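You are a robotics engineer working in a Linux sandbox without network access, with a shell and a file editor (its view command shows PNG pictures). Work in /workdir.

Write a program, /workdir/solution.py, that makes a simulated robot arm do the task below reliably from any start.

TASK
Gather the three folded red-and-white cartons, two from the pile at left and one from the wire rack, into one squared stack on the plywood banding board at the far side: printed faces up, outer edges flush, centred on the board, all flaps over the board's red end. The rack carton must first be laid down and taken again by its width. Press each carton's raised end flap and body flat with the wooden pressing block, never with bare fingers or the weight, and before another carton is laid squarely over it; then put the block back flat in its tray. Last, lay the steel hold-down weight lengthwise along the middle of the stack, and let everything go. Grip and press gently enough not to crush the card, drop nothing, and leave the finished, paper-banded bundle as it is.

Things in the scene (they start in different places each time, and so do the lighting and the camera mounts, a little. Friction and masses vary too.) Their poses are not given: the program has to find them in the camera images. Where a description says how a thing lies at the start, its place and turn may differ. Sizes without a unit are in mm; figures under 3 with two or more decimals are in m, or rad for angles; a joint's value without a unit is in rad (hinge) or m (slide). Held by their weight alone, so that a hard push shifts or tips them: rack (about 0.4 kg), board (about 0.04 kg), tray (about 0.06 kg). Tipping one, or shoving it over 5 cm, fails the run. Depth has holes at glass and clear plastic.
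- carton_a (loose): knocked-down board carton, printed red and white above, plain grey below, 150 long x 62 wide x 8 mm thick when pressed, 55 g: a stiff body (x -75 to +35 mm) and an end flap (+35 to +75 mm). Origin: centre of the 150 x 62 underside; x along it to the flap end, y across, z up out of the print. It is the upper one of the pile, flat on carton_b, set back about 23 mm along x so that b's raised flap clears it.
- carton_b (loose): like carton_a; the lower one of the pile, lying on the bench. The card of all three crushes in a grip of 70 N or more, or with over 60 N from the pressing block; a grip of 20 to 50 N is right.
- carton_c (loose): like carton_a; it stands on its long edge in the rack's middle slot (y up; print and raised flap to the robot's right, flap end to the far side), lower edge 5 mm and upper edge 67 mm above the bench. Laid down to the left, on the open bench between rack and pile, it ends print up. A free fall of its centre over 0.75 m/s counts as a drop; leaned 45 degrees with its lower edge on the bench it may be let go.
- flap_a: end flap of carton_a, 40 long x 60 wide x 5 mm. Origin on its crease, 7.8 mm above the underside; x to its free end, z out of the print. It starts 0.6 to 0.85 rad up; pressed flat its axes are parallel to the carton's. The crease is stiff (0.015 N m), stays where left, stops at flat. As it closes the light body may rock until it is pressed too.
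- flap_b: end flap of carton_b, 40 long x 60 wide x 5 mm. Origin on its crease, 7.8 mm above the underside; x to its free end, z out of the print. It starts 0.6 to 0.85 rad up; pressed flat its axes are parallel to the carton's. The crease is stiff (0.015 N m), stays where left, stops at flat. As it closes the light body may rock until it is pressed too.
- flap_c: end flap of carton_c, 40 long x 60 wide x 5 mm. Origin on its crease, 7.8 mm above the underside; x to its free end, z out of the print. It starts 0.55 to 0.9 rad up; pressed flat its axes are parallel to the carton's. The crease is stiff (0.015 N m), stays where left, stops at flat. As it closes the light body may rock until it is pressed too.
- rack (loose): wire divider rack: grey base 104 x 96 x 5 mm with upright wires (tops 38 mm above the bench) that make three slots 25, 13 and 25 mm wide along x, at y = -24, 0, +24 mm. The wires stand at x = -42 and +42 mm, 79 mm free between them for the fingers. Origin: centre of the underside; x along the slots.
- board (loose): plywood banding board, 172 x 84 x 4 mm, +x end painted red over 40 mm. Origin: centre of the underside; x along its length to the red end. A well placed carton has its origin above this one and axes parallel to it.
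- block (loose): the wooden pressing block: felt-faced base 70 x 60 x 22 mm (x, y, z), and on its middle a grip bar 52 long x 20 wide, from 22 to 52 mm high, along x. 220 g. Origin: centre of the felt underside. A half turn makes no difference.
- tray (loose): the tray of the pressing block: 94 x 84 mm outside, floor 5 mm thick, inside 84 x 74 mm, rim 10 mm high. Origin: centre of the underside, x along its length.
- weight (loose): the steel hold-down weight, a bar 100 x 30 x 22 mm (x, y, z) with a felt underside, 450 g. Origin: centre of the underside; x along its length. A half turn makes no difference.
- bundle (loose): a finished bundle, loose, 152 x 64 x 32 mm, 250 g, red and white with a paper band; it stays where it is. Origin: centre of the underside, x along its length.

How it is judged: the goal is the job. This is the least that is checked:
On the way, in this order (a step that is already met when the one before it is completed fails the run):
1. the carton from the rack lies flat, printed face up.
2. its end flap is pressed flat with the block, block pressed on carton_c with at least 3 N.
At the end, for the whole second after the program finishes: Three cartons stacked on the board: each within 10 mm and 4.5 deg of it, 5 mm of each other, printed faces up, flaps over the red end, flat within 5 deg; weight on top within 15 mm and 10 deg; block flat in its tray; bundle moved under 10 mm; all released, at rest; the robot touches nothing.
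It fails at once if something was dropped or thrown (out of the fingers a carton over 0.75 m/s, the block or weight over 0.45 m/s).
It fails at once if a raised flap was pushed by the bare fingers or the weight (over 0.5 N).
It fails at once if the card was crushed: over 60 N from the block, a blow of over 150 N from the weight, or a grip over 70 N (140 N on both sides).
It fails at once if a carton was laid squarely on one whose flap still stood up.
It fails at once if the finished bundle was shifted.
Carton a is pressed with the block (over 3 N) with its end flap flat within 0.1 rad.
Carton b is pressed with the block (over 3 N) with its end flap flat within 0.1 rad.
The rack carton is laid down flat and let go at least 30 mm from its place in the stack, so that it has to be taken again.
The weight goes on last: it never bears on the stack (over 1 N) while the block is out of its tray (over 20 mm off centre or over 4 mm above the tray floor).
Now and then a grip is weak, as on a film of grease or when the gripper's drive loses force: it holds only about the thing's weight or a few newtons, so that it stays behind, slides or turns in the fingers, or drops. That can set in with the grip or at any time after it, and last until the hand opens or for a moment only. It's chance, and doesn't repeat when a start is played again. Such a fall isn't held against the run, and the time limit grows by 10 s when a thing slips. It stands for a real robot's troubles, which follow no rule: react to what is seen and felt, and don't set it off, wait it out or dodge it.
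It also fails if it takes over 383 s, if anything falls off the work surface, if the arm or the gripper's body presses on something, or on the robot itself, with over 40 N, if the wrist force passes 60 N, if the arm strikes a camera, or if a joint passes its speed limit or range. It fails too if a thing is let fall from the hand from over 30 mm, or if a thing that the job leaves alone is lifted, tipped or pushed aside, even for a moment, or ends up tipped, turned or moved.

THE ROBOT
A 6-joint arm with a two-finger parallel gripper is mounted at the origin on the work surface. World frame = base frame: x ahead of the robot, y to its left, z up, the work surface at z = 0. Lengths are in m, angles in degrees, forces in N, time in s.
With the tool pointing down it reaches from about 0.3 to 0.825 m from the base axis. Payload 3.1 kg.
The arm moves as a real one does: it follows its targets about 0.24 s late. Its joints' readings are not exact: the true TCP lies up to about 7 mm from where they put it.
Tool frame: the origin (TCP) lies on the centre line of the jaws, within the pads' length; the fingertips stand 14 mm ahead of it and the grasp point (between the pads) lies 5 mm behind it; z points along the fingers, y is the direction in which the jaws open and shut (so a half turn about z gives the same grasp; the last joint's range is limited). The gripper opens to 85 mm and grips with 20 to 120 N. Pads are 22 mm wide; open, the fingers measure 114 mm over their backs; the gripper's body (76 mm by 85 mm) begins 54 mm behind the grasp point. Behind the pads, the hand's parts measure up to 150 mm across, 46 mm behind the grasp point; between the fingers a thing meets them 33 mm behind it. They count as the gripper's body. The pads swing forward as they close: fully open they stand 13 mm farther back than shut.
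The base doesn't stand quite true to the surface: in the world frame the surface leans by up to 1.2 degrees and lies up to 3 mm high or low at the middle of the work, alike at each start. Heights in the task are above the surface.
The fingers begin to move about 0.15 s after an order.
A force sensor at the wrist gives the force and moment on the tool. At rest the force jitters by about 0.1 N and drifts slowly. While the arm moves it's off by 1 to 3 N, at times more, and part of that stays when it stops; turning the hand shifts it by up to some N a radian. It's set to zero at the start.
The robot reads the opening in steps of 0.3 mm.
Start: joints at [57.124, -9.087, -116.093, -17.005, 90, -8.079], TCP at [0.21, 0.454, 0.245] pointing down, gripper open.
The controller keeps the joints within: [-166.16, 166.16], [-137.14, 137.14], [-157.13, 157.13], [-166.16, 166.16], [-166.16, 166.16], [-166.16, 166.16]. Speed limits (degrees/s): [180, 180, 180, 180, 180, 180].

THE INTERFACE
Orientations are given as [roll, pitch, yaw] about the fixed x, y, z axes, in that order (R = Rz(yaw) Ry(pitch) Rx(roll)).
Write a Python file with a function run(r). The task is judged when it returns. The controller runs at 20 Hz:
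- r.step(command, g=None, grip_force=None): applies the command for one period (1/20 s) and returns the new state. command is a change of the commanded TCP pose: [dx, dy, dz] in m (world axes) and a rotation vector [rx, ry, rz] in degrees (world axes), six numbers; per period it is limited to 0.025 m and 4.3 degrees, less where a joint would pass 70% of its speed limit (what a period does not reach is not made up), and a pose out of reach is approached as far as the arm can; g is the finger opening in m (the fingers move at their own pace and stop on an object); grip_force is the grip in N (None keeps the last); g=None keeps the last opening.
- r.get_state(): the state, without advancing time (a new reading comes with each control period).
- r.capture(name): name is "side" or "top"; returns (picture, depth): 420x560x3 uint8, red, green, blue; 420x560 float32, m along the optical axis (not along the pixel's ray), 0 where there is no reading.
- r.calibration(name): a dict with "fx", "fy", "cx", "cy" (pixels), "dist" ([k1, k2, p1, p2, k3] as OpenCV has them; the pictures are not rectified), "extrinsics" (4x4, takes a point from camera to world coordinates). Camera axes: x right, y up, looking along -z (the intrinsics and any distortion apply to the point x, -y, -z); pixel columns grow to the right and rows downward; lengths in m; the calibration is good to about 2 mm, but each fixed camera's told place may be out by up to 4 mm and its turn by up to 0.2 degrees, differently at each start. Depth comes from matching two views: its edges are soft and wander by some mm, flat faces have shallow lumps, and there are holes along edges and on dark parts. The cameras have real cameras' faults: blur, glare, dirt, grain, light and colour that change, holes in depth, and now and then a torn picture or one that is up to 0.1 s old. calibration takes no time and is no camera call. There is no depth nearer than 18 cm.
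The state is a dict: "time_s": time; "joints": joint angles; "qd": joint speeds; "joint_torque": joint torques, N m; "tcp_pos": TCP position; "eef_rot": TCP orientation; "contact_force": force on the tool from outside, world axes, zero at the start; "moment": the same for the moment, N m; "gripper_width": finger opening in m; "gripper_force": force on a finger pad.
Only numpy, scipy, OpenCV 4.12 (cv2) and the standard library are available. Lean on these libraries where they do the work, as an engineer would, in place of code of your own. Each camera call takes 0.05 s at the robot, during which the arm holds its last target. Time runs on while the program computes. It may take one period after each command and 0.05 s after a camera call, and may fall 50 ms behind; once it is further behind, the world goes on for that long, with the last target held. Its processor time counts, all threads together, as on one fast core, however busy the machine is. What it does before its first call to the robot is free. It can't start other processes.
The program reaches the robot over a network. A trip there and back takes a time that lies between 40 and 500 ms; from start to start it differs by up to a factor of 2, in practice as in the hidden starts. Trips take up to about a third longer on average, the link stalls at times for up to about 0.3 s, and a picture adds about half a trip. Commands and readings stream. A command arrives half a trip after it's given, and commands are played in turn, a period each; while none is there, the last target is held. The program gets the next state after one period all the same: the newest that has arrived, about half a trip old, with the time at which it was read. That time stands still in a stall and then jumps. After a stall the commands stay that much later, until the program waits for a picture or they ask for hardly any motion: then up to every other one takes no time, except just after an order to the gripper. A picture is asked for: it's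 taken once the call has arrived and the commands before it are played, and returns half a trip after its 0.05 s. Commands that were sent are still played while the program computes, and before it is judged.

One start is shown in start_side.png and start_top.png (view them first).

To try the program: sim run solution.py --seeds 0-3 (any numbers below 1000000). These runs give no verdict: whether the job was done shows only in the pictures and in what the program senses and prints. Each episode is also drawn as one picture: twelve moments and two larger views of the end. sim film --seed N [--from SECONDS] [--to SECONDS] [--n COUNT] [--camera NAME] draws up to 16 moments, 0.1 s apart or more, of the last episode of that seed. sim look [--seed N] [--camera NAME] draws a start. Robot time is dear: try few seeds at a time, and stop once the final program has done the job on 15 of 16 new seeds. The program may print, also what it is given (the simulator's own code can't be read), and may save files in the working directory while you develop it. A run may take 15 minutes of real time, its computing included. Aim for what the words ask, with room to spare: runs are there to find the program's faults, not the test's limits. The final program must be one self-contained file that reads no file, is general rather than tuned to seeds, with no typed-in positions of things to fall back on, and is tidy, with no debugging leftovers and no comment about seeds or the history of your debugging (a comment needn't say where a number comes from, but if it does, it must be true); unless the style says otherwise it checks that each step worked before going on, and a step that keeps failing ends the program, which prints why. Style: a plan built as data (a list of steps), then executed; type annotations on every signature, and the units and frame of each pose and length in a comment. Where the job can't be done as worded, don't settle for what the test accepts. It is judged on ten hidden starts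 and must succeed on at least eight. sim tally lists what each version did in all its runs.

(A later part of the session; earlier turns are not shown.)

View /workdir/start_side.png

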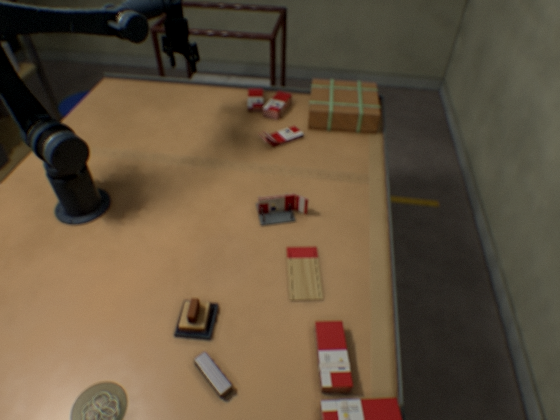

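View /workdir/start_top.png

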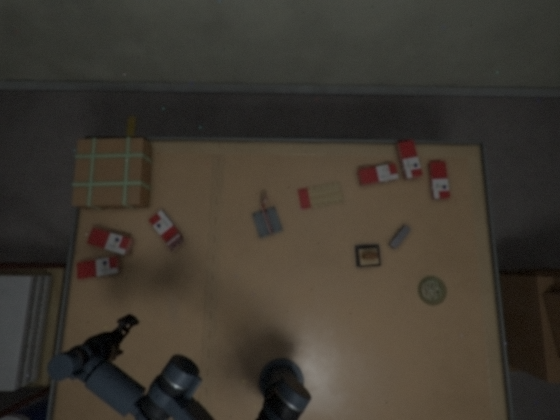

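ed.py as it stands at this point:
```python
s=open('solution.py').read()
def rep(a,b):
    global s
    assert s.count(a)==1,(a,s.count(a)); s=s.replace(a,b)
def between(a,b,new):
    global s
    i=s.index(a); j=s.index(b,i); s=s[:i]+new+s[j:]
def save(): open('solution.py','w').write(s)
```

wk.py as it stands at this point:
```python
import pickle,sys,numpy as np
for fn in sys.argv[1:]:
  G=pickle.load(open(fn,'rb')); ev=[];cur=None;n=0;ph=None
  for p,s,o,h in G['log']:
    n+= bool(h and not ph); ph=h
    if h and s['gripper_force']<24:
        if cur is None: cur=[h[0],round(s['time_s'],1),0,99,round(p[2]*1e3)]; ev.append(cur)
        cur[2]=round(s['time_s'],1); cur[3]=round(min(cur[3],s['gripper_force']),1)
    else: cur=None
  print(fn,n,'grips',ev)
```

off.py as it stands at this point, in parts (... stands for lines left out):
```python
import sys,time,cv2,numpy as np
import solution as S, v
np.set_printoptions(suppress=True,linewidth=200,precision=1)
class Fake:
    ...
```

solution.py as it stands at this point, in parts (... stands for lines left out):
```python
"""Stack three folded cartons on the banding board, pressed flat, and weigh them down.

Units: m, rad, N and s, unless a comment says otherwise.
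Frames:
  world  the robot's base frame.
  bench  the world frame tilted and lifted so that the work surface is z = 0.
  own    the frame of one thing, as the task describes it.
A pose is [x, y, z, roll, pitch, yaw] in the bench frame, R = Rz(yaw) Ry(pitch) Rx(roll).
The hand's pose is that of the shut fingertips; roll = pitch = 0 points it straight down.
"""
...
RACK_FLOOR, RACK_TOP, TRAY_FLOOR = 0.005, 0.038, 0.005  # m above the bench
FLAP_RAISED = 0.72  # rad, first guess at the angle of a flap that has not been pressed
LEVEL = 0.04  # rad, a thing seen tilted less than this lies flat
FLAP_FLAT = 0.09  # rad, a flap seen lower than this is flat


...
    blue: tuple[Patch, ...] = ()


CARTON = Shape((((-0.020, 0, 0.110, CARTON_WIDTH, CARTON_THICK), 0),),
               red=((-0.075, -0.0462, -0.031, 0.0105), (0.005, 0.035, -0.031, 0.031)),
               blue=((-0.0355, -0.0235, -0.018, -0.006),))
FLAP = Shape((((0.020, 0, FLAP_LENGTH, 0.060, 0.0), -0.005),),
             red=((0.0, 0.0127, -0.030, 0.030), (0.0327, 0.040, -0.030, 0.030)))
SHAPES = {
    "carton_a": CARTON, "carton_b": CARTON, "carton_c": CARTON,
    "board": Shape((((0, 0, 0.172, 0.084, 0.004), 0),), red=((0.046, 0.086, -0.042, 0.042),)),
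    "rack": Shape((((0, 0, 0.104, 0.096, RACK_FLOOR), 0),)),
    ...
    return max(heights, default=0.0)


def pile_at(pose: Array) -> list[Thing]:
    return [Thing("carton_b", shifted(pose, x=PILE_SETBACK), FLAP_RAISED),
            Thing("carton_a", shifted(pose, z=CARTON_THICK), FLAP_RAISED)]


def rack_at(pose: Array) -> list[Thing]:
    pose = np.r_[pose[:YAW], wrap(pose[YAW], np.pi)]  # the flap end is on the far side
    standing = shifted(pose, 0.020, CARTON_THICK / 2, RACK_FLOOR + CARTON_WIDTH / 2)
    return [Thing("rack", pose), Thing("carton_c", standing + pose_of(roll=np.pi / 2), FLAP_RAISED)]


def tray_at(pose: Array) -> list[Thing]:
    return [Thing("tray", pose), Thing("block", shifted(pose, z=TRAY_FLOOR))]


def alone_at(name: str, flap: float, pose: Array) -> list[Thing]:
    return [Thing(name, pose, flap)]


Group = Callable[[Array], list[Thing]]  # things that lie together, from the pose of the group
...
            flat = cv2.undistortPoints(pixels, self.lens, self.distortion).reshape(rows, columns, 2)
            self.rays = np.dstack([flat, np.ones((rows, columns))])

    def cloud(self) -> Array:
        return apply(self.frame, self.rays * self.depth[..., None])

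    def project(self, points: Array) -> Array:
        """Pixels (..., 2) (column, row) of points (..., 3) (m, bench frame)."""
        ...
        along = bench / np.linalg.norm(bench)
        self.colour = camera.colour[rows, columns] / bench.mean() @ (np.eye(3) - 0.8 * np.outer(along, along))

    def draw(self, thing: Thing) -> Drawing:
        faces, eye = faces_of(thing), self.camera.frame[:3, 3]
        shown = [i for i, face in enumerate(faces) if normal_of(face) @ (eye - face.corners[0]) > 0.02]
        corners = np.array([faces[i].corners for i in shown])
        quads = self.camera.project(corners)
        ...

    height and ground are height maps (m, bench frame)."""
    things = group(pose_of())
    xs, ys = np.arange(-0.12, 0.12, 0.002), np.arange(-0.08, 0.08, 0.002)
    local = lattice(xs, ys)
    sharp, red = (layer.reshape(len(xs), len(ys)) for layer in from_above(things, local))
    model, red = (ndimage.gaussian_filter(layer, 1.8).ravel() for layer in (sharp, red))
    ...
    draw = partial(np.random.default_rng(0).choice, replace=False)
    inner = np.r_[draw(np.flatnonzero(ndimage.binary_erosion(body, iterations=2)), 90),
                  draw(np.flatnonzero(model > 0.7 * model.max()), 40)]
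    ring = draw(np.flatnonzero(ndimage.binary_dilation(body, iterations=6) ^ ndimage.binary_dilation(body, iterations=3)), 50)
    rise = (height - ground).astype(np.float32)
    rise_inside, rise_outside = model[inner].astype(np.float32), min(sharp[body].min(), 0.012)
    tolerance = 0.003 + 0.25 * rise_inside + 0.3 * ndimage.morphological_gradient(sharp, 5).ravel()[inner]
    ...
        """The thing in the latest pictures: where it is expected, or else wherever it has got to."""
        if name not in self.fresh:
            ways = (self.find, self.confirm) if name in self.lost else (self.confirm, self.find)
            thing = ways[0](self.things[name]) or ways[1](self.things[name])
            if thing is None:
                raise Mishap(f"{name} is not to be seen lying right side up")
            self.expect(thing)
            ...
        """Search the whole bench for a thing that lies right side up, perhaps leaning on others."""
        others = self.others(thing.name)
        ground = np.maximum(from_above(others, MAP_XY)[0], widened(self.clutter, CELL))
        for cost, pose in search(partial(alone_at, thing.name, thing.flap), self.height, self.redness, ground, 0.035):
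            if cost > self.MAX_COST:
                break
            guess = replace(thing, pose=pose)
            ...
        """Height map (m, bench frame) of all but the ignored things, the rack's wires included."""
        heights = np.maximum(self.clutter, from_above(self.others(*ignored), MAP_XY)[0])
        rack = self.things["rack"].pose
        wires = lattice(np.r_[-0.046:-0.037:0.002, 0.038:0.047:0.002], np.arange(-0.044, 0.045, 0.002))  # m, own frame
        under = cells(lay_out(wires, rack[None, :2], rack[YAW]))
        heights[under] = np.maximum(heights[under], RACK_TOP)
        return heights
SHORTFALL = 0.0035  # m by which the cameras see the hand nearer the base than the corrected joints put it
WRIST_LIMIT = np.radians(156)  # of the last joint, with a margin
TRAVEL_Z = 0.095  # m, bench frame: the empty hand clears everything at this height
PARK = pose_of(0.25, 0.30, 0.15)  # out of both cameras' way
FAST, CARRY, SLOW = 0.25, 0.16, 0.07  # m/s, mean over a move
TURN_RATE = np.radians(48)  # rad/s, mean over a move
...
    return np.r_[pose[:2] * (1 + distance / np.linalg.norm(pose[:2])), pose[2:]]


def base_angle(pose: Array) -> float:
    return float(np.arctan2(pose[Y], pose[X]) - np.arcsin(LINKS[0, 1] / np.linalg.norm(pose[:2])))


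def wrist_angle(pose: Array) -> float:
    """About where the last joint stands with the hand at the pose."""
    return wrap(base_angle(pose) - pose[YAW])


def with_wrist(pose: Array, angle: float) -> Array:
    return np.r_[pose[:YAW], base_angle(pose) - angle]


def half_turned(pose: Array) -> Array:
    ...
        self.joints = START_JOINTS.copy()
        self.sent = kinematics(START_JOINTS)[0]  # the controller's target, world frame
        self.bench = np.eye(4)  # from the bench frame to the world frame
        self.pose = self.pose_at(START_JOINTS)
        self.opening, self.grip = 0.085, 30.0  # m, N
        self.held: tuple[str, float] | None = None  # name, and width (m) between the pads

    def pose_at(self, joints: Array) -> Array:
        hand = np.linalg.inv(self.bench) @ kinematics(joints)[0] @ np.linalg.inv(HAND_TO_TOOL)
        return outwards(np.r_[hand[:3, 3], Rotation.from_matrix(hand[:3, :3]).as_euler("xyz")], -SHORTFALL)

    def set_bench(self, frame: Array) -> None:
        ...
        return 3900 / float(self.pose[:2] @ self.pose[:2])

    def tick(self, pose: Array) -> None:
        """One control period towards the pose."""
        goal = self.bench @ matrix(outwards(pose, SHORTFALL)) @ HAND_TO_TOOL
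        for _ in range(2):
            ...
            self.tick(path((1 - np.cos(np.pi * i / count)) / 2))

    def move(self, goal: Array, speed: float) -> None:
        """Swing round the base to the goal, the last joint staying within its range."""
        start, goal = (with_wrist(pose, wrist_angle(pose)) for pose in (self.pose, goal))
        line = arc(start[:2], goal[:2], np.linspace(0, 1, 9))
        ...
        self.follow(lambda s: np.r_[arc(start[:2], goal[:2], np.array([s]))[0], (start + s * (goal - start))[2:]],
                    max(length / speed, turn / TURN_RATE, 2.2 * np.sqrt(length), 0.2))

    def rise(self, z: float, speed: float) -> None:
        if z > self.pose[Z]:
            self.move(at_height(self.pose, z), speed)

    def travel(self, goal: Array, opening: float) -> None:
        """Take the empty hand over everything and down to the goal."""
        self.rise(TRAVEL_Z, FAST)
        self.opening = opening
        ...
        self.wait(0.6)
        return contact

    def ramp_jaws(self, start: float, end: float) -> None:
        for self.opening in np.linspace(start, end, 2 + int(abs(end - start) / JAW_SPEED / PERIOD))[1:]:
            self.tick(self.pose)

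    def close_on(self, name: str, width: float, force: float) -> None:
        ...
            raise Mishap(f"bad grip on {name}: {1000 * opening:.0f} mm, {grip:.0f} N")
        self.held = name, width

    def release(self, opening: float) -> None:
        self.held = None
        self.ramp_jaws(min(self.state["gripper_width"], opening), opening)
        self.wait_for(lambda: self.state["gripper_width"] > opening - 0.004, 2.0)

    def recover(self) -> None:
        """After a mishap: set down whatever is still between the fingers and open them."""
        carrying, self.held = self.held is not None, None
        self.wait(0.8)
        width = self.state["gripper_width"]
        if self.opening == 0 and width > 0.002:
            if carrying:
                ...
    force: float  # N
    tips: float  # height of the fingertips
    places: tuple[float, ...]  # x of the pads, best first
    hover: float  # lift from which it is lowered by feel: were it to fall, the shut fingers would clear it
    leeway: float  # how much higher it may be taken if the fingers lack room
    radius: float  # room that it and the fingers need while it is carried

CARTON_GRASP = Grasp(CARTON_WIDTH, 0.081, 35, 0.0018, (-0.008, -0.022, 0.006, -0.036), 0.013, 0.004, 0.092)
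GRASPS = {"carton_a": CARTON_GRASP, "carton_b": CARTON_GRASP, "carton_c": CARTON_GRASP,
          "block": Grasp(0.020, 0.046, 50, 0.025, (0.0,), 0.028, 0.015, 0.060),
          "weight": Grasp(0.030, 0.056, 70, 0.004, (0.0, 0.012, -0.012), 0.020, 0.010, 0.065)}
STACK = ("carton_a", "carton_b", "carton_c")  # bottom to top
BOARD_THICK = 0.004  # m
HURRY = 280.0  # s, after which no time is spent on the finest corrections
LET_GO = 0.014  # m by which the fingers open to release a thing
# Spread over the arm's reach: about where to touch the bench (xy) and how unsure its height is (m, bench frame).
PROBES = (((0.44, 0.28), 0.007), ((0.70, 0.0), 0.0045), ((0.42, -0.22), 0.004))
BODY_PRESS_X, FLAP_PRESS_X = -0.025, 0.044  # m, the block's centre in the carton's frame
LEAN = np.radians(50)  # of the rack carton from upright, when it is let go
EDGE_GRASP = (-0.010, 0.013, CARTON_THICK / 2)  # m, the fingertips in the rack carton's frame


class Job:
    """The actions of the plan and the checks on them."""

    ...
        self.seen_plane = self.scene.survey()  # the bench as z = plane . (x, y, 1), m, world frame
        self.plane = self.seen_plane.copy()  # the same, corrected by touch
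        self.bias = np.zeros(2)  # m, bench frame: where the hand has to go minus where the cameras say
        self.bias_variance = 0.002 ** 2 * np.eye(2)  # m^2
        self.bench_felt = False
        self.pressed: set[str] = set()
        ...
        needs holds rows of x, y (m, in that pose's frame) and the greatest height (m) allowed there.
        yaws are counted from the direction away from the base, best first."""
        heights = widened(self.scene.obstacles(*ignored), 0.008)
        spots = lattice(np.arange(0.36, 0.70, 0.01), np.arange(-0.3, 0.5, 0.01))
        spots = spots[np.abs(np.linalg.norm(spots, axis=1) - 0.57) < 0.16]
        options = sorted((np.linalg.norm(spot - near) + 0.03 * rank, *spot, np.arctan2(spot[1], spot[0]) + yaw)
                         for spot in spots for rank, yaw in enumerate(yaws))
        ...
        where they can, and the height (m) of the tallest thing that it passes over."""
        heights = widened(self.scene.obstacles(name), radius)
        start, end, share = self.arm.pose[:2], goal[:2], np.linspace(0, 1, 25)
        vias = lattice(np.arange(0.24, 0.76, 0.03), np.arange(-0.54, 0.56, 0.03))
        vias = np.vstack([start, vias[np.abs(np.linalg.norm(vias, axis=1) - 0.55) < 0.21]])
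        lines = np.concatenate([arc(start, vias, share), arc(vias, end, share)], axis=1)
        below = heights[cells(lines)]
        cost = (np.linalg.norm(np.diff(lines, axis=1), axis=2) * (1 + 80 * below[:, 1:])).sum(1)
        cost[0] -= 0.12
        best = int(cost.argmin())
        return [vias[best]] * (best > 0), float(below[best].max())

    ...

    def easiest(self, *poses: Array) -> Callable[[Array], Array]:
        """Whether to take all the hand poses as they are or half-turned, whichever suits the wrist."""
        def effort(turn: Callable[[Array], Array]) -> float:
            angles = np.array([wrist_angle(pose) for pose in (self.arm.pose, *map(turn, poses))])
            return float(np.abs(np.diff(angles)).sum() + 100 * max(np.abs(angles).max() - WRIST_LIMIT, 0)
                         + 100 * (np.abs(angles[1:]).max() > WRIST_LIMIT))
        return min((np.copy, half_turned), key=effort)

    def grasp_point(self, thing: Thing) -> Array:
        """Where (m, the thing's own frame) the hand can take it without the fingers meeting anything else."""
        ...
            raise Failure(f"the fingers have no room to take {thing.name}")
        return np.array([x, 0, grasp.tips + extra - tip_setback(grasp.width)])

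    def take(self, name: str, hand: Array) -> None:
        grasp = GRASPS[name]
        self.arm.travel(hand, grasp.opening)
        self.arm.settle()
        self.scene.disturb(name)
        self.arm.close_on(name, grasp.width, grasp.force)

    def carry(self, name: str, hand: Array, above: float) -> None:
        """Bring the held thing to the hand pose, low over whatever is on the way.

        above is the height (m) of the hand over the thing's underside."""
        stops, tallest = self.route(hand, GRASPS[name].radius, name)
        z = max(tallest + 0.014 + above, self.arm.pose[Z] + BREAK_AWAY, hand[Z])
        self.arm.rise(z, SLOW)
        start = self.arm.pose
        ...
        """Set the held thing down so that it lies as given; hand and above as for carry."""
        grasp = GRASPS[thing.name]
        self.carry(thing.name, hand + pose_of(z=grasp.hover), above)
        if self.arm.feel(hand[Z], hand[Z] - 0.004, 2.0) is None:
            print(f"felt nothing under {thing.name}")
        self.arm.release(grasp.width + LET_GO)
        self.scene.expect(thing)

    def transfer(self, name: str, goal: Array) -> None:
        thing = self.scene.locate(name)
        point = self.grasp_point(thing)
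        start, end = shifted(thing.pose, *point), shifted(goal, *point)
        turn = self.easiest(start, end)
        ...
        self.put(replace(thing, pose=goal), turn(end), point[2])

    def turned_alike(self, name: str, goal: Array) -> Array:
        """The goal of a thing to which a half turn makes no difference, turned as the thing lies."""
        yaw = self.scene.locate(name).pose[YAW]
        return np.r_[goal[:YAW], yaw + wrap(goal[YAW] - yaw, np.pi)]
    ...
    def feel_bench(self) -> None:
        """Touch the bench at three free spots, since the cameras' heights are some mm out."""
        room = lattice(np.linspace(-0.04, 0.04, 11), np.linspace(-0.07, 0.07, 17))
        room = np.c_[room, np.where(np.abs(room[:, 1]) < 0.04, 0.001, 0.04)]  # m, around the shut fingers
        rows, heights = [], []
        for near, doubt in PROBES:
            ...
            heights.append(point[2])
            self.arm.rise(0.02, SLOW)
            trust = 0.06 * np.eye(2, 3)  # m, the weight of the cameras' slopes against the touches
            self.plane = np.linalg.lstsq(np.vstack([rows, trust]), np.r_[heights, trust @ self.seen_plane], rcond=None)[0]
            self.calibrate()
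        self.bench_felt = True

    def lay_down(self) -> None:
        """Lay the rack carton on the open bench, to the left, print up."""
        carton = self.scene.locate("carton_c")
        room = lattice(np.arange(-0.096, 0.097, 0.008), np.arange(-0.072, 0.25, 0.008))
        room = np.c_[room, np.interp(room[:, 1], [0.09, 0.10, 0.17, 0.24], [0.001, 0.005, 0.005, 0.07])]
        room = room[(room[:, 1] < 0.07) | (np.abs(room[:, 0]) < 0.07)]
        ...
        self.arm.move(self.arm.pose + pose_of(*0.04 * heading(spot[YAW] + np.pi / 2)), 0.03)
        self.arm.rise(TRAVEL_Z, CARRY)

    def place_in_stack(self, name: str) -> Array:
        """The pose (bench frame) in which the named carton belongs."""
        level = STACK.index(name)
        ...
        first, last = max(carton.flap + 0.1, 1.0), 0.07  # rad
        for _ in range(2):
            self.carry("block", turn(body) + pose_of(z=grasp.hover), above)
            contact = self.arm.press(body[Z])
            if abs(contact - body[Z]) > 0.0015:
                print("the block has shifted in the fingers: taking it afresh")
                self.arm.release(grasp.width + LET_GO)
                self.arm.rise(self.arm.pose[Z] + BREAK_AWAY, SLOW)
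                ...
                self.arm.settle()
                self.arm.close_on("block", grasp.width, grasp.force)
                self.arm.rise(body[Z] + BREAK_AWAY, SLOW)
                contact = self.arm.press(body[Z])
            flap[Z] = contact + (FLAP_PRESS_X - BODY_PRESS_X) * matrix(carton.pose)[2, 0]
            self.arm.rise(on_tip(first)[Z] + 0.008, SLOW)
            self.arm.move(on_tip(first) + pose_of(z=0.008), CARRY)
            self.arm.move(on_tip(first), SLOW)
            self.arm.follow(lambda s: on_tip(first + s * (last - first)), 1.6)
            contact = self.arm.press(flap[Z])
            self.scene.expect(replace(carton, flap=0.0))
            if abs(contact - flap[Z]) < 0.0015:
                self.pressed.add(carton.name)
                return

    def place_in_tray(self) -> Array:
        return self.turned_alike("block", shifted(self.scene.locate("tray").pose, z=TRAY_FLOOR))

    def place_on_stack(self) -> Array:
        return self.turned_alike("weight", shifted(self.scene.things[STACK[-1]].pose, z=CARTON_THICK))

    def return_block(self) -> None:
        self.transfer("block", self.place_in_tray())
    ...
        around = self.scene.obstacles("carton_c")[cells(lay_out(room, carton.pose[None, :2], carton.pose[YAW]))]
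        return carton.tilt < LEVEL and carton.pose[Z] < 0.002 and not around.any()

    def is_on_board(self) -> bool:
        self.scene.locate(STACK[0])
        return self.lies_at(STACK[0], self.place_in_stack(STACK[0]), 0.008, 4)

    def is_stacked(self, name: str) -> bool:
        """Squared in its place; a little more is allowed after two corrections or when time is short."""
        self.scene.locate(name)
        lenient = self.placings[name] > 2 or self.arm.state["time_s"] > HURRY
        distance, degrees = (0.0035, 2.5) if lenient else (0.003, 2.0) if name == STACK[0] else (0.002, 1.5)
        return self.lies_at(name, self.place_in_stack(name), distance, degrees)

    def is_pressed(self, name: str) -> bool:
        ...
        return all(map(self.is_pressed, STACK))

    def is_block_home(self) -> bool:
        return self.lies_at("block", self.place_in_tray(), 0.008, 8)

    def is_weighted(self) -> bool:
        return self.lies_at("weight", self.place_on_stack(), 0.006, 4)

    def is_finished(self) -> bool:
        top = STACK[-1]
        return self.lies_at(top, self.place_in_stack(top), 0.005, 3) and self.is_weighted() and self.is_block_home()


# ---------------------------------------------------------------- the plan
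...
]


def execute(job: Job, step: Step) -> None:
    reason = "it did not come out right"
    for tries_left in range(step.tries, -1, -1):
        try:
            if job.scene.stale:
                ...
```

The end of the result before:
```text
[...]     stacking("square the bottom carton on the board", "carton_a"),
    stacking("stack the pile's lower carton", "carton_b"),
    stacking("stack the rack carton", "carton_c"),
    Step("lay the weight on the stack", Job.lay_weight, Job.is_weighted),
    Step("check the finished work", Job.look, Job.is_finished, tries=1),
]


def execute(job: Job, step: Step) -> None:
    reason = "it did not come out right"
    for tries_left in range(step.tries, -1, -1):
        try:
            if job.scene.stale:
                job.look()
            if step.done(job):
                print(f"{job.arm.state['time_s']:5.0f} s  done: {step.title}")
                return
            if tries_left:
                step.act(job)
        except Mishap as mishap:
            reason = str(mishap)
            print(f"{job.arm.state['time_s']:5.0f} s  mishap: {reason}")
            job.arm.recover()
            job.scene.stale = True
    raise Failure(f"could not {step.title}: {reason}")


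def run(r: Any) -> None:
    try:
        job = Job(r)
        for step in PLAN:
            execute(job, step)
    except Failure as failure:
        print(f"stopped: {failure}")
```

```bash
cd /workdir; python3 - <<'E'
from ed import *
# behaviour
rep("FLAP_FLAT = 0.09  # rad, a flap seen lower than this is flat","FLAP_FLAT = 0.12  # rad, a pressed flap seen higher than this is pressed again; the finer check is by touch")
rep('''            thing = ways[0](self.things[name]) or ways[1](self.things[name])
''','''            if name not in GRASPS:  # never gripped, mostly covered: it can only have been nudged
                ways = (self.confirm, lambda last_seen: last_seen)
            thing = ways[0](self.things[name]) or ways[1](self.things[name])
''')
rep("name not in GRASPS:  # never","name in (\"board\", \"tray\"):  # never")
rep('''        self.wait(0.8)
        width =''','''        self.wait_for(lambda: self.state["gripper_width"] < 0.002, 2.5 if carrying else 0.1)
        width =''')
rep("(0.0,), 0.028, 0.015, 0.060)","(0.0,), 0.016, 0.015, 0.060)")
rep("# lift from which it is lowered by feel: were it to fall, the shut fingers would clear it","# height from which it is lowered by feel, in case it has slid in the fingers or fallen")
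rep("0.002 ** 2 * np.eye(2)  # m^2","0.0025 ** 2 * np.eye(2)  # m^2")
rep("0.001, 0.04)]  # m, around the shut fingers","0.001, 0.02)]  # m, around the shut fingers")
between("        room = lattice(np.arange(-0.096","    def place_in_stack",'''        # m, own frame: bare bench under it, and on its left only what stays below the leaning hand
        room = lattice(np.arange(-0.096, 0.097, 0.008), np.arange(-0.072, 0.25, 0.008))
        room = np.c_[room, np.interp(room[:, 1], [0.09, 0.10, 0.17, 0.24], [0.001, 0.005, 0.005, 0.07])]
        room = room[(room[:, 1] < 0.07) | (np.abs(room[:, 0]) < 0.07)]
        between = np.mean([self.scene.things[name].pose[:2] for name in ("rack", "carton_a")], axis=0)
        spot = self.free_spot(between, room, np.radians([-10, -30, 10, -50]), "carton_c")
        if carton.tilt < np.pi / 4:
            self.transfer("carton_c", spot)
        else:
            self.lean_over(carton, spot)

    def lean_over(self, carton: Thing, spot: Array) -> None:
        """Take the standing carton by its upper edge and tip it down to the pose spot (bench frame)."""
        upright = pose_of(roll=-np.pi / 2)  # from the carton's pose to the hand's
        edge = shifted(spot, y=-CARTON_WIDTH / 2) + pose_of(roll=np.pi / 2 - LEAN)
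        hand = shifted(shifted(edge, y=CARTON_WIDTH / 2), *EDGE_GRASP) + upright
        self.arm.travel(shifted(carton.pose, *EDGE_GRASP) + upright, EDGE_OPENING)
        self.arm.settle()
        self.scene.disturb(carton.name)
        self.arm.close_on(carton.name, CARTON_THICK, CARTON_GRASP.force)
        self.arm.rise(self.arm.pose[Z] + RACK_TOP + CLEARANCE, SLOW)
        way = cells(arc(self.arm.pose[:2], hand[:2], np.linspace(0, 1, 20)))
        tallest = widened(self.scene.obstacles(carton.name), 0.18)[way].max()  # m, within 0.18 m of the way
        z = max(self.arm.pose[Z], hand[Z] + tallest + CLEARANCE)  # m, bench frame
        # Leaned as soon as it is clear of the wires, it tends to land print up should it slip.
        self.arm.move(at_height(self.arm.pose, z) - pose_of(roll=LEAN), CARRY)
        self.arm.move(at_height(hand, z), CARRY)
        self.arm.move(hand + pose_of(z=APPROACH), SLOW)
        self.arm.feel(hand[Z], hand[Z] - OVERSHOOT, 0.0)
        self.arm.release(CARTON_THICK + LET_GO)
        self.scene.things[carton.name] = replace(carton, pose=spot)
        # As the hand draws aside, the carton slides down the lower finger.
        self.arm.move(self.arm.pose + pose_of(*DRAW_ASIDE * heading(spot[YAW] + np.pi / 2)), SLOW / 2)
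        self.arm.rise(TRAVEL_Z, CARRY)

''')
rep("EDGE_GRASP = (-0.010, 0.013, CARTON_THICK / 2)  # m, the fingertips in the rack carton's frame\n",
"""EDGE_GRASP = (-0.010, 0.013, CARTON_THICK / 2)  # m, the fingertips in the rack carton's frame
EDGE_OPENING = 0.040  # m, of the fingers on the way to that grasp
DRAW_ASIDE = 0.040  # m along the bench, by which the hand leaves the leaning carton
""")
rep("LET_GO = 0.014","""CLEARANCE = 0.014  # m between a carried thing and whatever it passes over
APPROACH = 0.008  # m above an expected contact, from where the hand goes on slowly
OVERSHOOT = 0.004  # m below an expected contact, where feeling for it ends
SHIFTED = 0.0015  # m, a press that ends further than this from its expected height is not trusted
LET_GO = 0.014""")
rep("z = max(tallest + 0.014 + above, self.arm.pose[Z] + BREAK_AWAY, hand[Z])","z = max(tallest + CLEARANCE + above, self.arm.pose[Z] + BREAK_AWAY, hand[Z])  # m, bench frame")
rep("hand[Z] - 0.004, 2.0)","hand[Z] - OVERSHOOT, 2.0)")
rep("abs(contact - body[Z]) > 0.0015","abs(contact - body[Z]) > SHIFTED"); rep("abs(contact - flap[Z]) < 0.0015","abs(contact - flap[Z]) < SHIFTED")
rep("on_tip(first)[Z] + 0.008","on_tip(first)[Z] + APPROACH"); rep("on_tip(first) + pose_of(z=0.008)","on_tip(first) + pose_of(z=APPROACH)")
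between('''                print("the block has shifted''',"                contact = self.arm.press(body[Z])\n            flap","                self.regrip_block(turn(body))\n")
rep('''    def place_in_tray(self) -> Array:
''','''    def regrip_block(self, hand: Array) -> None:
        """Let the block settle flat where it stands and take it afresh at the hand pose (bench frame)."""
        print("the block has shifted in the fingers: taking it afresh")
        grasp = GRASPS["block"]
        self.arm.release(grasp.width + LET_GO)
        self.arm.rise(self.arm.pose[Z] + BREAK_AWAY, SLOW)
        self.arm.settle()
        self.arm.move(hand, SLOW)
        self.arm.settle()
        self.arm.close_on("block", grasp.width, grasp.force)
        self.arm.rise(hand[Z] + BREAK_AWAY, SLOW)

    def place_in_tray(self) -> Array:
        """The pose (bench frame) in which the block belongs."""
''')
rep('''    def place_on_stack(self) -> Array:
''','''    def place_on_stack(self) -> Array:
        """The pose (bench frame) in which the weight belongs."""
''')
between("        def effort(","        return min((np.copy",'''        def effort(turn: Callable[[Array], Array]) -> float:
            angles = np.array([wrist_angle(pose) for pose in (self.arm.pose, *map(turn, poses))])
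            beyond = max(np.abs(angles[1:]).max() - WRIST_LIMIT, 0)
            return float(np.abs(np.diff(angles)).sum() + 1000 * beyond)

''')
# units and frames
rep("Units: m, rad, N and s, unless a comment says otherwise.","Units: every length is in m, angle in rad, force in N and time in s, unless a comment says otherwise.")
rep("A pose is [x, y, z, roll, pitch, yaw] in the bench frame,","Every pose is [x, y, z, roll, pitch, yaw] in the bench frame,")
rep('SHAPES = {\n','SHAPES = {  # m, own frames\n')
rep('CARTON = Shape((((-0.020','# m, own frames; the flap\'s origin is on its crease\nCARTON = Shape((((-0.020')
rep("def pile_at(pose: Array) -> list[Thing]:\n",'def pile_at(pose: Array) -> list[Thing]:\n    """The pile; pose (bench frame) is on the bench under the upper carton\'s origin."""\n')
rep("def rack_at(pose: Array) -> list[Thing]:\n",'def rack_at(pose: Array) -> list[Thing]:\n    """The rack at pose (bench frame) with the carton\'s body standing in its middle."""\n')
rep("def tray_at(pose: Array) -> list[Thing]:\n",'def tray_at(pose: Array) -> list[Thing]:\n    """The tray at pose (bench frame) with the block in it."""\n')
rep("def alone_at(name: str, flap: float, pose: Array) -> list[Thing]:\n",'def alone_at(name: str, flap: float, pose: Array) -> list[Thing]:\n    """A single thing at pose (bench frame)."""\n')
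rep("    def cloud(self) -> Array:\n",'    def cloud(self) -> Array:\n        """The point (m, in the frame that self.frame leads to) seen by each pixel."""\n')
rep("    def draw(self, thing: Thing) -> Drawing:\n",'    def draw(self, thing: Thing) -> Drawing:\n        """Draw the faces that are turned to the camera, their edges blurred as the lens blurs them."""\n')
rep("def base_angle(pose: Array) -> float:\n",'def base_angle(pose: Array) -> float:\n    """About where the first joint stands (rad) with the hand at the pose (bench frame)."""\n')
rep('"""About where the last joint stands with the hand at the pose."""','"""About where the last joint stands (rad) with the hand at the pose (bench frame)."""')
rep("def with_wrist(pose: Array, angle: float) -> Array:\n",'def with_wrist(pose: Array, angle: float) -> Array:\n    """The pose (bench frame) with the yaw that puts the last joint at angle (rad)."""\n')
rep("PARK = pose_of(0.25, 0.30, 0.15)  # out of both cameras' way","PARK = pose_of(0.25, 0.30, 0.15)  # m, bench frame: out of both cameras' way")
rep("    def pose_at(self, joints: Array) -> Array:\n",'    def pose_at(self, joints: Array) -> Array:\n        """The hand\'s pose (bench frame) at the true joint angles (rad)."""\n')
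rep("        self.pose = self.pose_at(START_JOINTS)\n","        self.pose = self.pose_at(START_JOINTS)  # the hand's target, bench frame\n")
rep('"""One control period towards the pose."""','"""One control period towards the pose (bench frame)."""')
rep('"""Swing round the base to the goal, the last joint staying within its range."""','"""Swing round the base to the goal (bench frame) at speed (m/s), the last joint within its range."""')
rep("    def rise(self, z: float, speed: float) -> None:\n",'    def rise(self, z: float, speed: float) -> None:\n        """Go straight up to z (m, bench frame), unless the hand is higher already."""\n')
rep('"""Take the empty hand over everything and down to the goal."""','"""Take the empty hand over everything and down to the goal (bench frame), set to opening (m)."""')
rep("    def ramp_jaws(self, start: float, end: float) -> None:\n",'    def ramp_jaws(self, start: float, end: float) -> None:\n        """Move the fingers slowly from one opening (m) to another."""\n')
rep("    def release(self, opening: float) -> None:\n",'    def release(self, opening: float) -> None:\n        """Let go by opening the fingers to opening (m)."""\n')
rep("    def take(self, name: str, hand: Array) -> None:\n",'    def take(self, name: str, hand: Array) -> None:\n        """Grip the thing with the hand at the given pose (bench frame)."""\n')
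rep("to the hand pose, low over","to the hand pose (bench frame), low over")
rep("    def transfer(self, name: str, goal: Array) -> None:\n",'    def transfer(self, name: str, goal: Array) -> None:\n        """Take the thing from where it lies to the goal pose (bench frame)."""\n')
rep('"""The goal of a thing to which','"""The goal (bench frame) of a thing to which')
rep("def is_on_board(self) -> bool:\n",'def is_on_board(self) -> bool:\n        """The bottom carton is within 0.008 m of its place, near enough for pressing."""\n')
rep("(0.002, 1.5)\n","(0.002, 1.5)  # m\n")
rep("self.place_in_tray(), 0.008, 8)","self.place_in_tray(), distance=0.008, degrees=8)  # m")
rep("self.place_on_stack(), 0.006, 4)","self.place_on_stack(), distance=0.006, degrees=4)  # m")
rep('''        return self.lies_at(top, self.place_in_stack(top), 0.005, 3) and self.is_weighted() and self.is_block_home()
''','''        return (self.lies_at(top, self.place_in_stack(top), distance=0.005, degrees=3)  # m
                and self.is_weighted() and self.is_block_home())
''')
rep('''    ring = draw(np.flatnonzero(ndimage.binary_dilation(body, iterations=6) ^ ndimage.binary_dilation(body, iterations=3)), 50)
''','''    grown = partial(ndimage.binary_dilation, body)
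    ring = draw(np.flatnonzero(grown(iterations=6) ^ grown(iterations=3)), 50)
''')
rep("np.arange(-0.08, 0.08, 0.002)\n","np.arange(-0.08, 0.08, 0.002)  # m, the group's frame\n")
rep("np.arange(-0.3, 0.5, 0.01))\n","np.arange(-0.3, 0.5, 0.01))  # m, bench frame\n")
rep("np.arange(-0.54, 0.56, 0.03))\n","np.arange(-0.54, 0.56, 0.03))  # m, bench frame\n")
rep("        cost[0] -= 0.12\n","        cost[0] -= 0.12  # m: the direct way saves a stop\n")
rep('''            self.plane = np.linalg.lstsq(np.vstack([rows, trust]), np.r_[heights, trust @ self.seen_plane], rcond=None)[0]
''','''            self.plane = np.linalg.lstsq(np.vstack([rows, trust]), np.r_[heights, trust @ self.seen_plane],
                                         rcond=None)[0]
''')
rep('''        for cost, pose in search(partial(alone_at, thing.name, thing.flap), self.height, self.redness, ground, 0.035):
''','''        group = partial(alone_at, thing.name, thing.flap)
        for cost, pose in search(group, self.height, self.redness, ground, slack=0.035):  # m
''')
rep('''        wires = lattice(np.r_[-0.046:-0.037:0.002, 0.038:0.047:0.002], np.arange(-0.044, 0.045, 0.002))  # m, own frame
''','''        wires = lattice(np.r_[-46:-37:2, 38:47:2], np.r_[-44:45:2]) / 1000  # m, own frame
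''')
rep("def execute(job: Job, step: Step) -> None:\n",'def execute(job: Job, step: Step) -> None:\n    """Carry out one step; raises Failure when its tries are used up."""\n')
save()
E
awk 'length>120{print FILENAME":"FNR": "length}' solution.py; python3 -c "import solution"; python3 mk.py; rm d/run_*; sim run dbg.py --seeds 30-33 > o3.txt 2>&1; grep -v -E "done:|plane|tray" o3.txt | cut -c1-130; python3 wk.py d/run_*.pkl
```

```text
seed 30: ran (202.32 s, 5.26 s of it while the program computed)
  peaks (forces smoothed over 0.04 s; joint_speed as a share of its limit): {'wrist_N': 26.88, 'joint_speed': 0.48}
  printed:
      15 feel 4.9s dz=-6.2 None
      22 feel 3.9s dz=-4.5 None
      29 feel 3.4s dz=-4.1 None
      43 feel 4.5s dz=-0.1 carton_c
      46 carton_c [469.8  82.9   0.    0.    0.    1.4] d=[-0.2 -7.1  0.5] flap 0.63 mis 1.4
      46 carton_a [545.7 321.2   8.    0.    0.  -17.2] d=[-0.  0. -0.] flap 0.63 mis 1.6
      46 board [628.5 119.    0.    0.    0.  106.1] d=[-0.  -0.1 -0. ] flap 0.00 mis 0.4
      62 feel 4.3s dz=0.7 carton_a
      66 carton_a [628.1 117.3   4.    0.    0.  106.1] d=[-0.3 -1.7 -0. ] flap 0.65 mis 1.0
      66 board [629.3 119.8   0.    0.    0.  106.4] d=[0.8 0.8 0.3] flap 0.00 mis 1.3
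      66 block [ 428.1 -217.9    5.     0.     0.   -72.3] d=[-0.   0.1 -0.2] flap 0.00 mis 1.3
      66 carton_b [564.9 310.4   0.    0.    0.  -19.1] d=[ 0.6 -4.   0.2] flap 0.87 mis 1.1
      66 carton_c [469.8  82.9   0.    0.    0.    1.4] d=[0. 0. 0.] flap 0.63 mis 1.4
      85 feel 5.6s dz=0.1 block
      91 feel 2.5s dz=-0.2 block
      99 feel 5.4s dz=-0.1 block
      105 feel 2.5s dz=-0.1 block
      116 feel 7.8s dz=0.3 block
      122 feel 2.9s dz=-0.1 block
      133 feel 7.6s dz=0.2 block
      137 block [ 426.4 -218.     5.     0.     0.   -70.6] d=[ 0.5 -0.7 -0.1] flap 0.00 mis 1.2
      137 carton_a [627.9 117.1   4.    0.    0.  106.3] d=[-0.2 -0.2  0.2] flap 0.03 mis 0.9
      137 carton_b [564.3 310.2   0.    0.    0.  -19.6] d=[-0.5 -0.2 -0.5] flap 0.02 mis 0.6
      137 carton_c [469.7  82.8   0.    0.    0.    1.2] d=[-0.1 -0.1 -0.2] flap 0.04 mis 0.9
      137 board [629.2 118.1   0.    0.    0.  106.3] d=[-0.1 -1.7 -0.1] flap 0.00 mis 0.6
      153 feel 5.0s dz=0.8 carton_b
      156 carton_b [628.2 116.1  12.    0.    0.  105.8] d=[ 0.3 -1.  -0.5] flap 0.01 mis 0.8
      156 carton_c [469.7  82.8   0.    0.    0.    1.2] d=[-0.  0. -0.] flap 0.04 mis 1.1
      171 feel 4.3s dz=0.4 carton_c
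      175 carton_c [627.9 116.5  20.    0.    0.  106. ] d=[-0.1 -0.1  0. ] flap 0.01 mis 0.7
      175 weight [ 650.8 -286.1    0.     0.     0.    55.2] d=[ 0.  -0.1 -0. ] flap 0.00 mis 1.4
      195 feel 6.4s dz=0.6 weight
      198 weight [628.6 116.4  28.    0.    0.  106.1] d=[ 0.7 -0.   0. ] flap 0.00 mis 0.8
      198 carton_c [628.3 116.6  20.    0.    0.  106.1] d=[0.4 0.1 0. ] flap -0.01 mis 0.3
      198 block [ 426.3 -218.5    5.     0.     0.   -70.4] d=[-0.1 -0.4  0.3] flap 0.00 mis 1.1
    peakF [19, 19, 26, 6, 11, 8, 8, 9, 8, 10, 10, 7, 9, 9, 8] grip 38
    d/run_42548.pkl
seed 31: ran (231.1 s, 5.46 s of it while the program computed)
  peaks (forces smoothed over 0.04 s; joint_speed as a share of its limit): {'wrist_N': 28.65, 'joint_speed': 0.43}
  printed:
      16 feel 5.9s dz=-7.9 None
      23 feel 3.5s dz=-4.6 None
      30 feel 4.0s dz=-3.7 None
      44 feel 4.5s dz=-1.2 carton_c
      48 carton_c [528.9  63.7   0.    0.    0.   -1.9] d=[-1.1 -6.3  0.6] flap 0.73 mis 1.1
      48 carton_a [615.6 303.4   8.    0.    0.  123.4] d=[0.  0.  0.1] flap 0.86 mis 0.8
      48 board [681.6 -16.3   0.    0.    0.   93.9] d=[-0.2 -0.1 -0.1] flap 0.00 mis 0.8
      63 feel 3.9s dz=0.7 carton_a
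      68 carton_a [680.6 -16.6   4.    0.    0.   93.3] d=[-0.9 -0.3 -0.6] flap 0.83 mis 1.2
      68 board [682.4 -17.5   0.    0.    0.   94. ] d=[ 0.8 -1.2  0.1] flap 0.00 mis 1.0
      68 block [ 407.4 -299.2    5.     0.     0.  -106. ] d=[ 0.1  0.1 -0.2] flap 0.00 mis 1.4
      68 carton_b [599.9 322.6   0.    0.    0.  121. ] d=[-6.6 -1.9 -3.8] flap 0.86 mis 0.8
      68 carton_c [528.9  63.7   0.    0.    0.   -1.8] d=[ 0.  -0.   0.1] flap 0.74 mis 1.3
      87 feel 4.2s dz=4.4 block
    the block has shifted in the fingers: taking it afresh
      97 feel 5.1s dz=0.3 block
      103 feel 2.3s dz=-0.0 block
      110 feel 4.7s dz=0.3 block
      116 feel 2.5s dz=-0.1 block
      126 feel 6.6s dz=0.6 block
      133 feel 3.1s dz=-0.2 block
      145 feel 6.6s dz=0.3 block
      149 block [ 409.6 -298.6    5.     0.     0.  -108. ] d=[ 0.6 -1.3 -1.8] flap 0.00 mis 1.6
      149 carton_a [678.4 -17.1   4.    0.    0.   92.9] d=[-2.3 -0.5 -0.3] flap 0.08 mis 0.8
      149 carton_b [597.9 320.7   0.    0.    0.  121.2] d=[-2.  -1.9  0.2] flap 0.05 mis 0.6
      149 carton_c [529.4  63.6   0.    0.    0.   -2. ] d=[ 0.5 -0.  -0.2] flap 0.01 mis 0.8
      149 board [680.  -17.    0.    0.    0.   93.8] d=[-2.3  0.6 -0.2] flap 0.00 mis 0.5
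      164 feel 4.2s dz=0.7 carton_b
      168 carton_b [678.6 -17.7  12.    0.    0.   92.7] d=[ 0.2 -0.6 -0.2] flap 0.06 mis 0.9
      168 carton_c [529.4  63.5   0.    0.    0.   -2.1] d=[-0.  -0.1 -0.1] flap 0.02 mis 0.9
      182 feel 4.1s dz=0.5 carton_c
      187 carton_c [678.7 -19.8  20.    0.    0.   92.5] d=[ 0.2 -2.4 -0.4] flap 0.05 mis 0.7
      200 feel 4.4s dz=0.7 carton_c
      205 carton_c [678.3 -17.3  20.    0.    0.   92.9] d=[-0.2  0.1  0. ] flap 0.05 mis 0.8
      205 weight [ 574.5 -339.8    0.     0.     0.    50.8] d=[-0.  -0.1  0.2] flap 0.00 mis 1.2
      223 feel 5.2s dz=0.6 weight
      227 weight [679.4 -15.9  28.    0.    0.   93.2] d=[1.1 1.3 0.4] flap 0.00 mis 1.0
      227 carton_c [678.  -17.1  20.    0.    0.   93.4] d=[-0.3  0.1  0.6] flap 0.02 mis 0.8
      227 block [ 409.6 -298.8    5.     0.     0.  -108. ] d=[ 0.  -0.3 -0. ] flap 0.00 mis 1.5
    peakF [29, 24, 19, 3, 11, 11, 9, 9, 10, 11, 11, 9, 9, 10, 9, 10, 8] grip 38
    d/run_42180.pkl
seed 32: ran (219.65 s, 5.44 s of it while the program computed)
  peaks (forces smoothed over 0.04 s; joint_speed as a share of its limit): {'wrist_N': 27.0, 'joint_speed': 0.4}
  printed:
      19 feel 7.7s dz=-9.5 None
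      27 feel 3.4s dz=-3.5 None
      34 feel 4.4s dz=-3.7 None
      49 feel 5.2s dz=0.1 carton_c
      53 carton_c [460.1 185.7   0.    0.    0.   13. ] d=[ 0.1 -4.3  0.5] flap 0.82 mis 1.1
      53 carton_a [546.1 363.8   8.    0.    0.   90.2] d=[ 0.  0. -0.] flap 0.74 mis 0.6
      53 board [670.   45.2   0.    0.    0.   87.7] d=[-0.1  0.  -0.2] flap 0.00 mis 0.6
      69 feel 4.7s dz=0.7 carton_a
      73 carton_a [671.5  44.9   4.    0.    0.   87.3] d=[ 1.5 -0.3 -0.4] flap 0.78 mis 0.9
      73 board [671.9  44.9   0.    0.    0.   88.8] d=[ 1.9 -0.2  1.1] flap 0.00 mis 2.0
      73 block [ 579.  -372.9    5.     0.     0.  -107.5] d=[ 0.  0. -0.] flap 0.00 mis 1.1
      73 carton_b [543.8 387.5   0.    0.    0.   91.6] d=[0.6 0.9 1.6] flap 0.70 mis 0.7
      73 carton_c [460.1 185.7   0.    0.    0.   13. ] d=[ 0. -0. -0.] flap 0.82 mis 1.3
      93 feel 5.4s dz=0.4 block
      99 feel 2.5s dz=-0.2 block
      108 feel 6.4s dz=0.3 block
      115 feel 3.0s dz=-0.4 block
      127 feel 9.4s dz=0.7 block
      134 feel 3.4s dz=-0.6 block
      145 feel 5.2s dz=0.6 block
      151 block [ 578.9 -380.4    5.     0.     0.  -110. ] d=[ 0.1 -2.3 -0. ] flap 0.00 mis 1.5
      151 carton_a [669.3  44.8   4.    0.    0.   87.6] d=[-2.2 -0.1  0.3] flap 0.04 mis 0.6
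      151 carton_b [541.6 386.5   0.    0.    0.   91.7] d=[-2.2 -1.   0.1] flap -0.00 mis 0.7
      151 carton_c [456.6 184.6   0.    0.    0.   12.6] d=[-3.5 -1.1 -0.4] flap 0.03 mis 0.7
      151 board [669.6  44.2   0.    0.    0.   88.9] d=[-2.3 -0.7  0. ] flap 0.00 mis 0.6
      167 feel 4.8s dz=0.7 carton_b
      171 carton_b [669.7  44.2  12.    0.    0.   87.2] d=[ 0.5 -0.6 -0.4] flap 0.03 mis 0.6
      171 carton_c [456.6 184.5   0.    0.    0.   12.6] d=[ 0. -0. -0.] flap 0.03 mis 0.7
      187 feel 4.8s dz=0.7 carton_c
      191 carton_c [669.7  44.8  20.    0.    0.   87.4] d=[0.2 0.3 0. ] flap 0.03 mis 0.9
      191 weight [ 479.9 -256.6    0.     0.     0.   -86.1] d=[-0.  0. -0.] flap 0.00 mis 2.5
      211 feel 6.4s dz=0.5 weight
      215 weight [670.7  42.6  28.    0.    0.  -92.4] d=[ 0.9 -2.2  0.2] flap 0.00 mis 1.7
      215 carton_c [669.7  44.1  20.    0.    0.   87.8] d=[ 0.  -0.7  0.4] flap 0.05 mis 1.3
      215 block [ 579.1 -380.4    5.     0.     0.  -109.5] d=[0.2 0.  0.5] flap 0.00 mis 1.1
    peakF [27, 28, 26, 9, 11, 9, 8, 10, 9, 12, 10, 8, 11, 10, 8] grip 38
    d/run_43627.pkl
seed 33: ran (290.32 s, 5.68 s of it while the program computed)
  peaks (forces smoothed over 0.04 s; joint_speed as a share of its limit): {'wrist_N': 28.54, 'joint_speed': 0.45}
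  printed:
      19 feel 7.0s dz=-7.5 None
      27 feel 3.8s dz=-4.5 None
      36 feel 4.5s dz=-3.7 None
      52 feel 5.9s dz=-0.1 carton_c
      55 carton_c [430.3 162.1   0.    0.    0.   11.4] d=[ 0.3 -7.9 -0.1] flap 0.69 mis 1.3
      55 carton_a [555.9 325.9   8.    0.    0.  -20.3] d=[ 0. -0.  0.] flap 0.79 mis 1.1
      55 board [653.3 -20.8   0.    0.    0.   82.1] d=[-0.3  0.  -0.1] flap 0.00 mis 0.9
      75 feel 6.0s dz=-1.7 carton_a
      79 carton_a [654.  -24.5   4.    0.    0.   81.4] d=[ 0.7 -3.7 -0.7] flap 0.83 mis 1.2
      79 board [654.4 -21.1   0.    0.    0.   82.6] d=[ 1.2 -0.3  0.5] flap 0.00 mis 1.1
      79 block [ 458.2 -196.1    5.     0.     0.    80.3] d=[-0.1 -0.2  0.4] flap 0.00 mis 1.6
      79 carton_b [576.  320.8   0.    0.    0.  -19.6] d=[-0.7  2.  -1.8] flap 0.76 mis 0.9
      79 carton_c [430.2 162.4   0.    0.    0.   11.6] d=[-0.1  0.3  0.2] flap 0.69 mis 1.1
      97 feel 6.3s dz=0.2 block
      106 feel 4.8s dz=-2.0 block
      114 feel 6.9s dz=-1.0 block
      121 feel 3.5s dz=-1.0 block
      133 feel 7.9s dz=-1.9 block
    the block has shifted in the fingers: taking it afresh
      145 feel 6.2s dz=0.3 block
      152 feel 3.1s dz=-0.1 block
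      167 feel 10.4s dz=0.9 block
      174 feel 4.0s dz=-0.7 block
      187 feel 8.6s dz=0.9 block
      191 block [ 458.9 -195.7    5.     0.     0.    78.5] d=[ 0.2 -1.2 -0. ] flap 0.00 mis 1.8
      191 carton_a [648.1 -24.6   4.    0.    0.   82.6] d=[-5.9 -0.1  1.2] flap 0.01 mis 1.0
      191 carton_b [574.2 320.8   0.    0.    0.  -19.6] d=[-1.8  0.1  0. ] flap -0.00 mis 0.9
      191 carton_c [430.5 162.4   0.    0.    0.   11.4] d=[ 0.3  0.  -0.2] flap 0.03 mis 0.5
      191 board [648.8 -21.    0.    0.    0.   83.6] d=[-5.6  0.1  1. ] flap 0.00 mis 0.7
      208 feel 5.2s dz=0.7 carton_a
      212 carton_a [648.3 -20.7   4.    0.    0.   83.3] d=[-0.5  0.3 -0.3] flap 0.01 mis 1.3
      212 board [647.  -21.3   0.    0.    0.   82.5] d=[-1.8 -0.3 -1.1] flap 0.00 mis 1.1
      212 carton_b [574.2 320.9   0.    0.    0.  -19.5] d=[0.  0.1 0. ] flap -0.00 mis 0.6
      230 feel 5.2s dz=0.9 carton_b
      235 carton_b [648.3 -21.1  12.    0.    0.   82.8] d=[ 0.  -0.4 -0.5] flap 0.02 mis 1.0
      235 carton_c [430.5 162.4   0.    0.    0.   11.6] d=[-0.   0.   0.1] flap 0.00 mis 0.7
      254 feel 5.3s dz=0.6 carton_c
      258 carton_c [648.2 -21.2  20.    0.    0.   82.8] d=[-0.1 -0.3 -0.2] flap -0.00 mis 0.7
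      258 weight [ 478.2 -412.3    0.     0.     0.   -37.8] d=[-0.1  0.2  0. ] flap 0.00 mis 1.6
      280 feel 7.3s dz=0.7 weight
      285 weight [649.2 -25.   28.    0.    0.  -96.9] d=[ 1.  -3.8  0.2] flap 0.00 mis 0.9
      285 carton_c [647.7 -22.2  20.    0.    0.   83. ] d=[-0.5 -1.   0.1] flap 0.00 mis 1.4
      285 block [ 459.2 -195.2    5.     0.     0.    78.4] d=[ 0.3  0.5 -0.1] flap 0.00 mis 1.8
    peakF [19, 17, 28, 6, 9, 8, 7, 8, 6, 9, 11, 9, 10, 10, 9, 11, 10, 10, 8] grip 39
    d/run_44150.pkl
seed 30 drawn, picture: /workdir/pics/film_27_30.png
seed 31 drawn, picture: /workdir/pics/film_27_31.png
seed 32 drawn, picture: /workdir/pics/film_27_32.png
seed 33 drawn, picture: /workdir/pics/film_27_33.png
4 run
d/run_42180.pkl 8 grips [['carton_c', 36.4, 43.7, 10.7, 102], ['block', 77.4, 77.6, 11.4, 75]]
d/run_42548.pkl 6 grips []
d/run_43627.pkl 6 grips []
d/run_44150.pkl 8 grips [['carton_a', 64.8, 74.6, 18.0, 14]]
```

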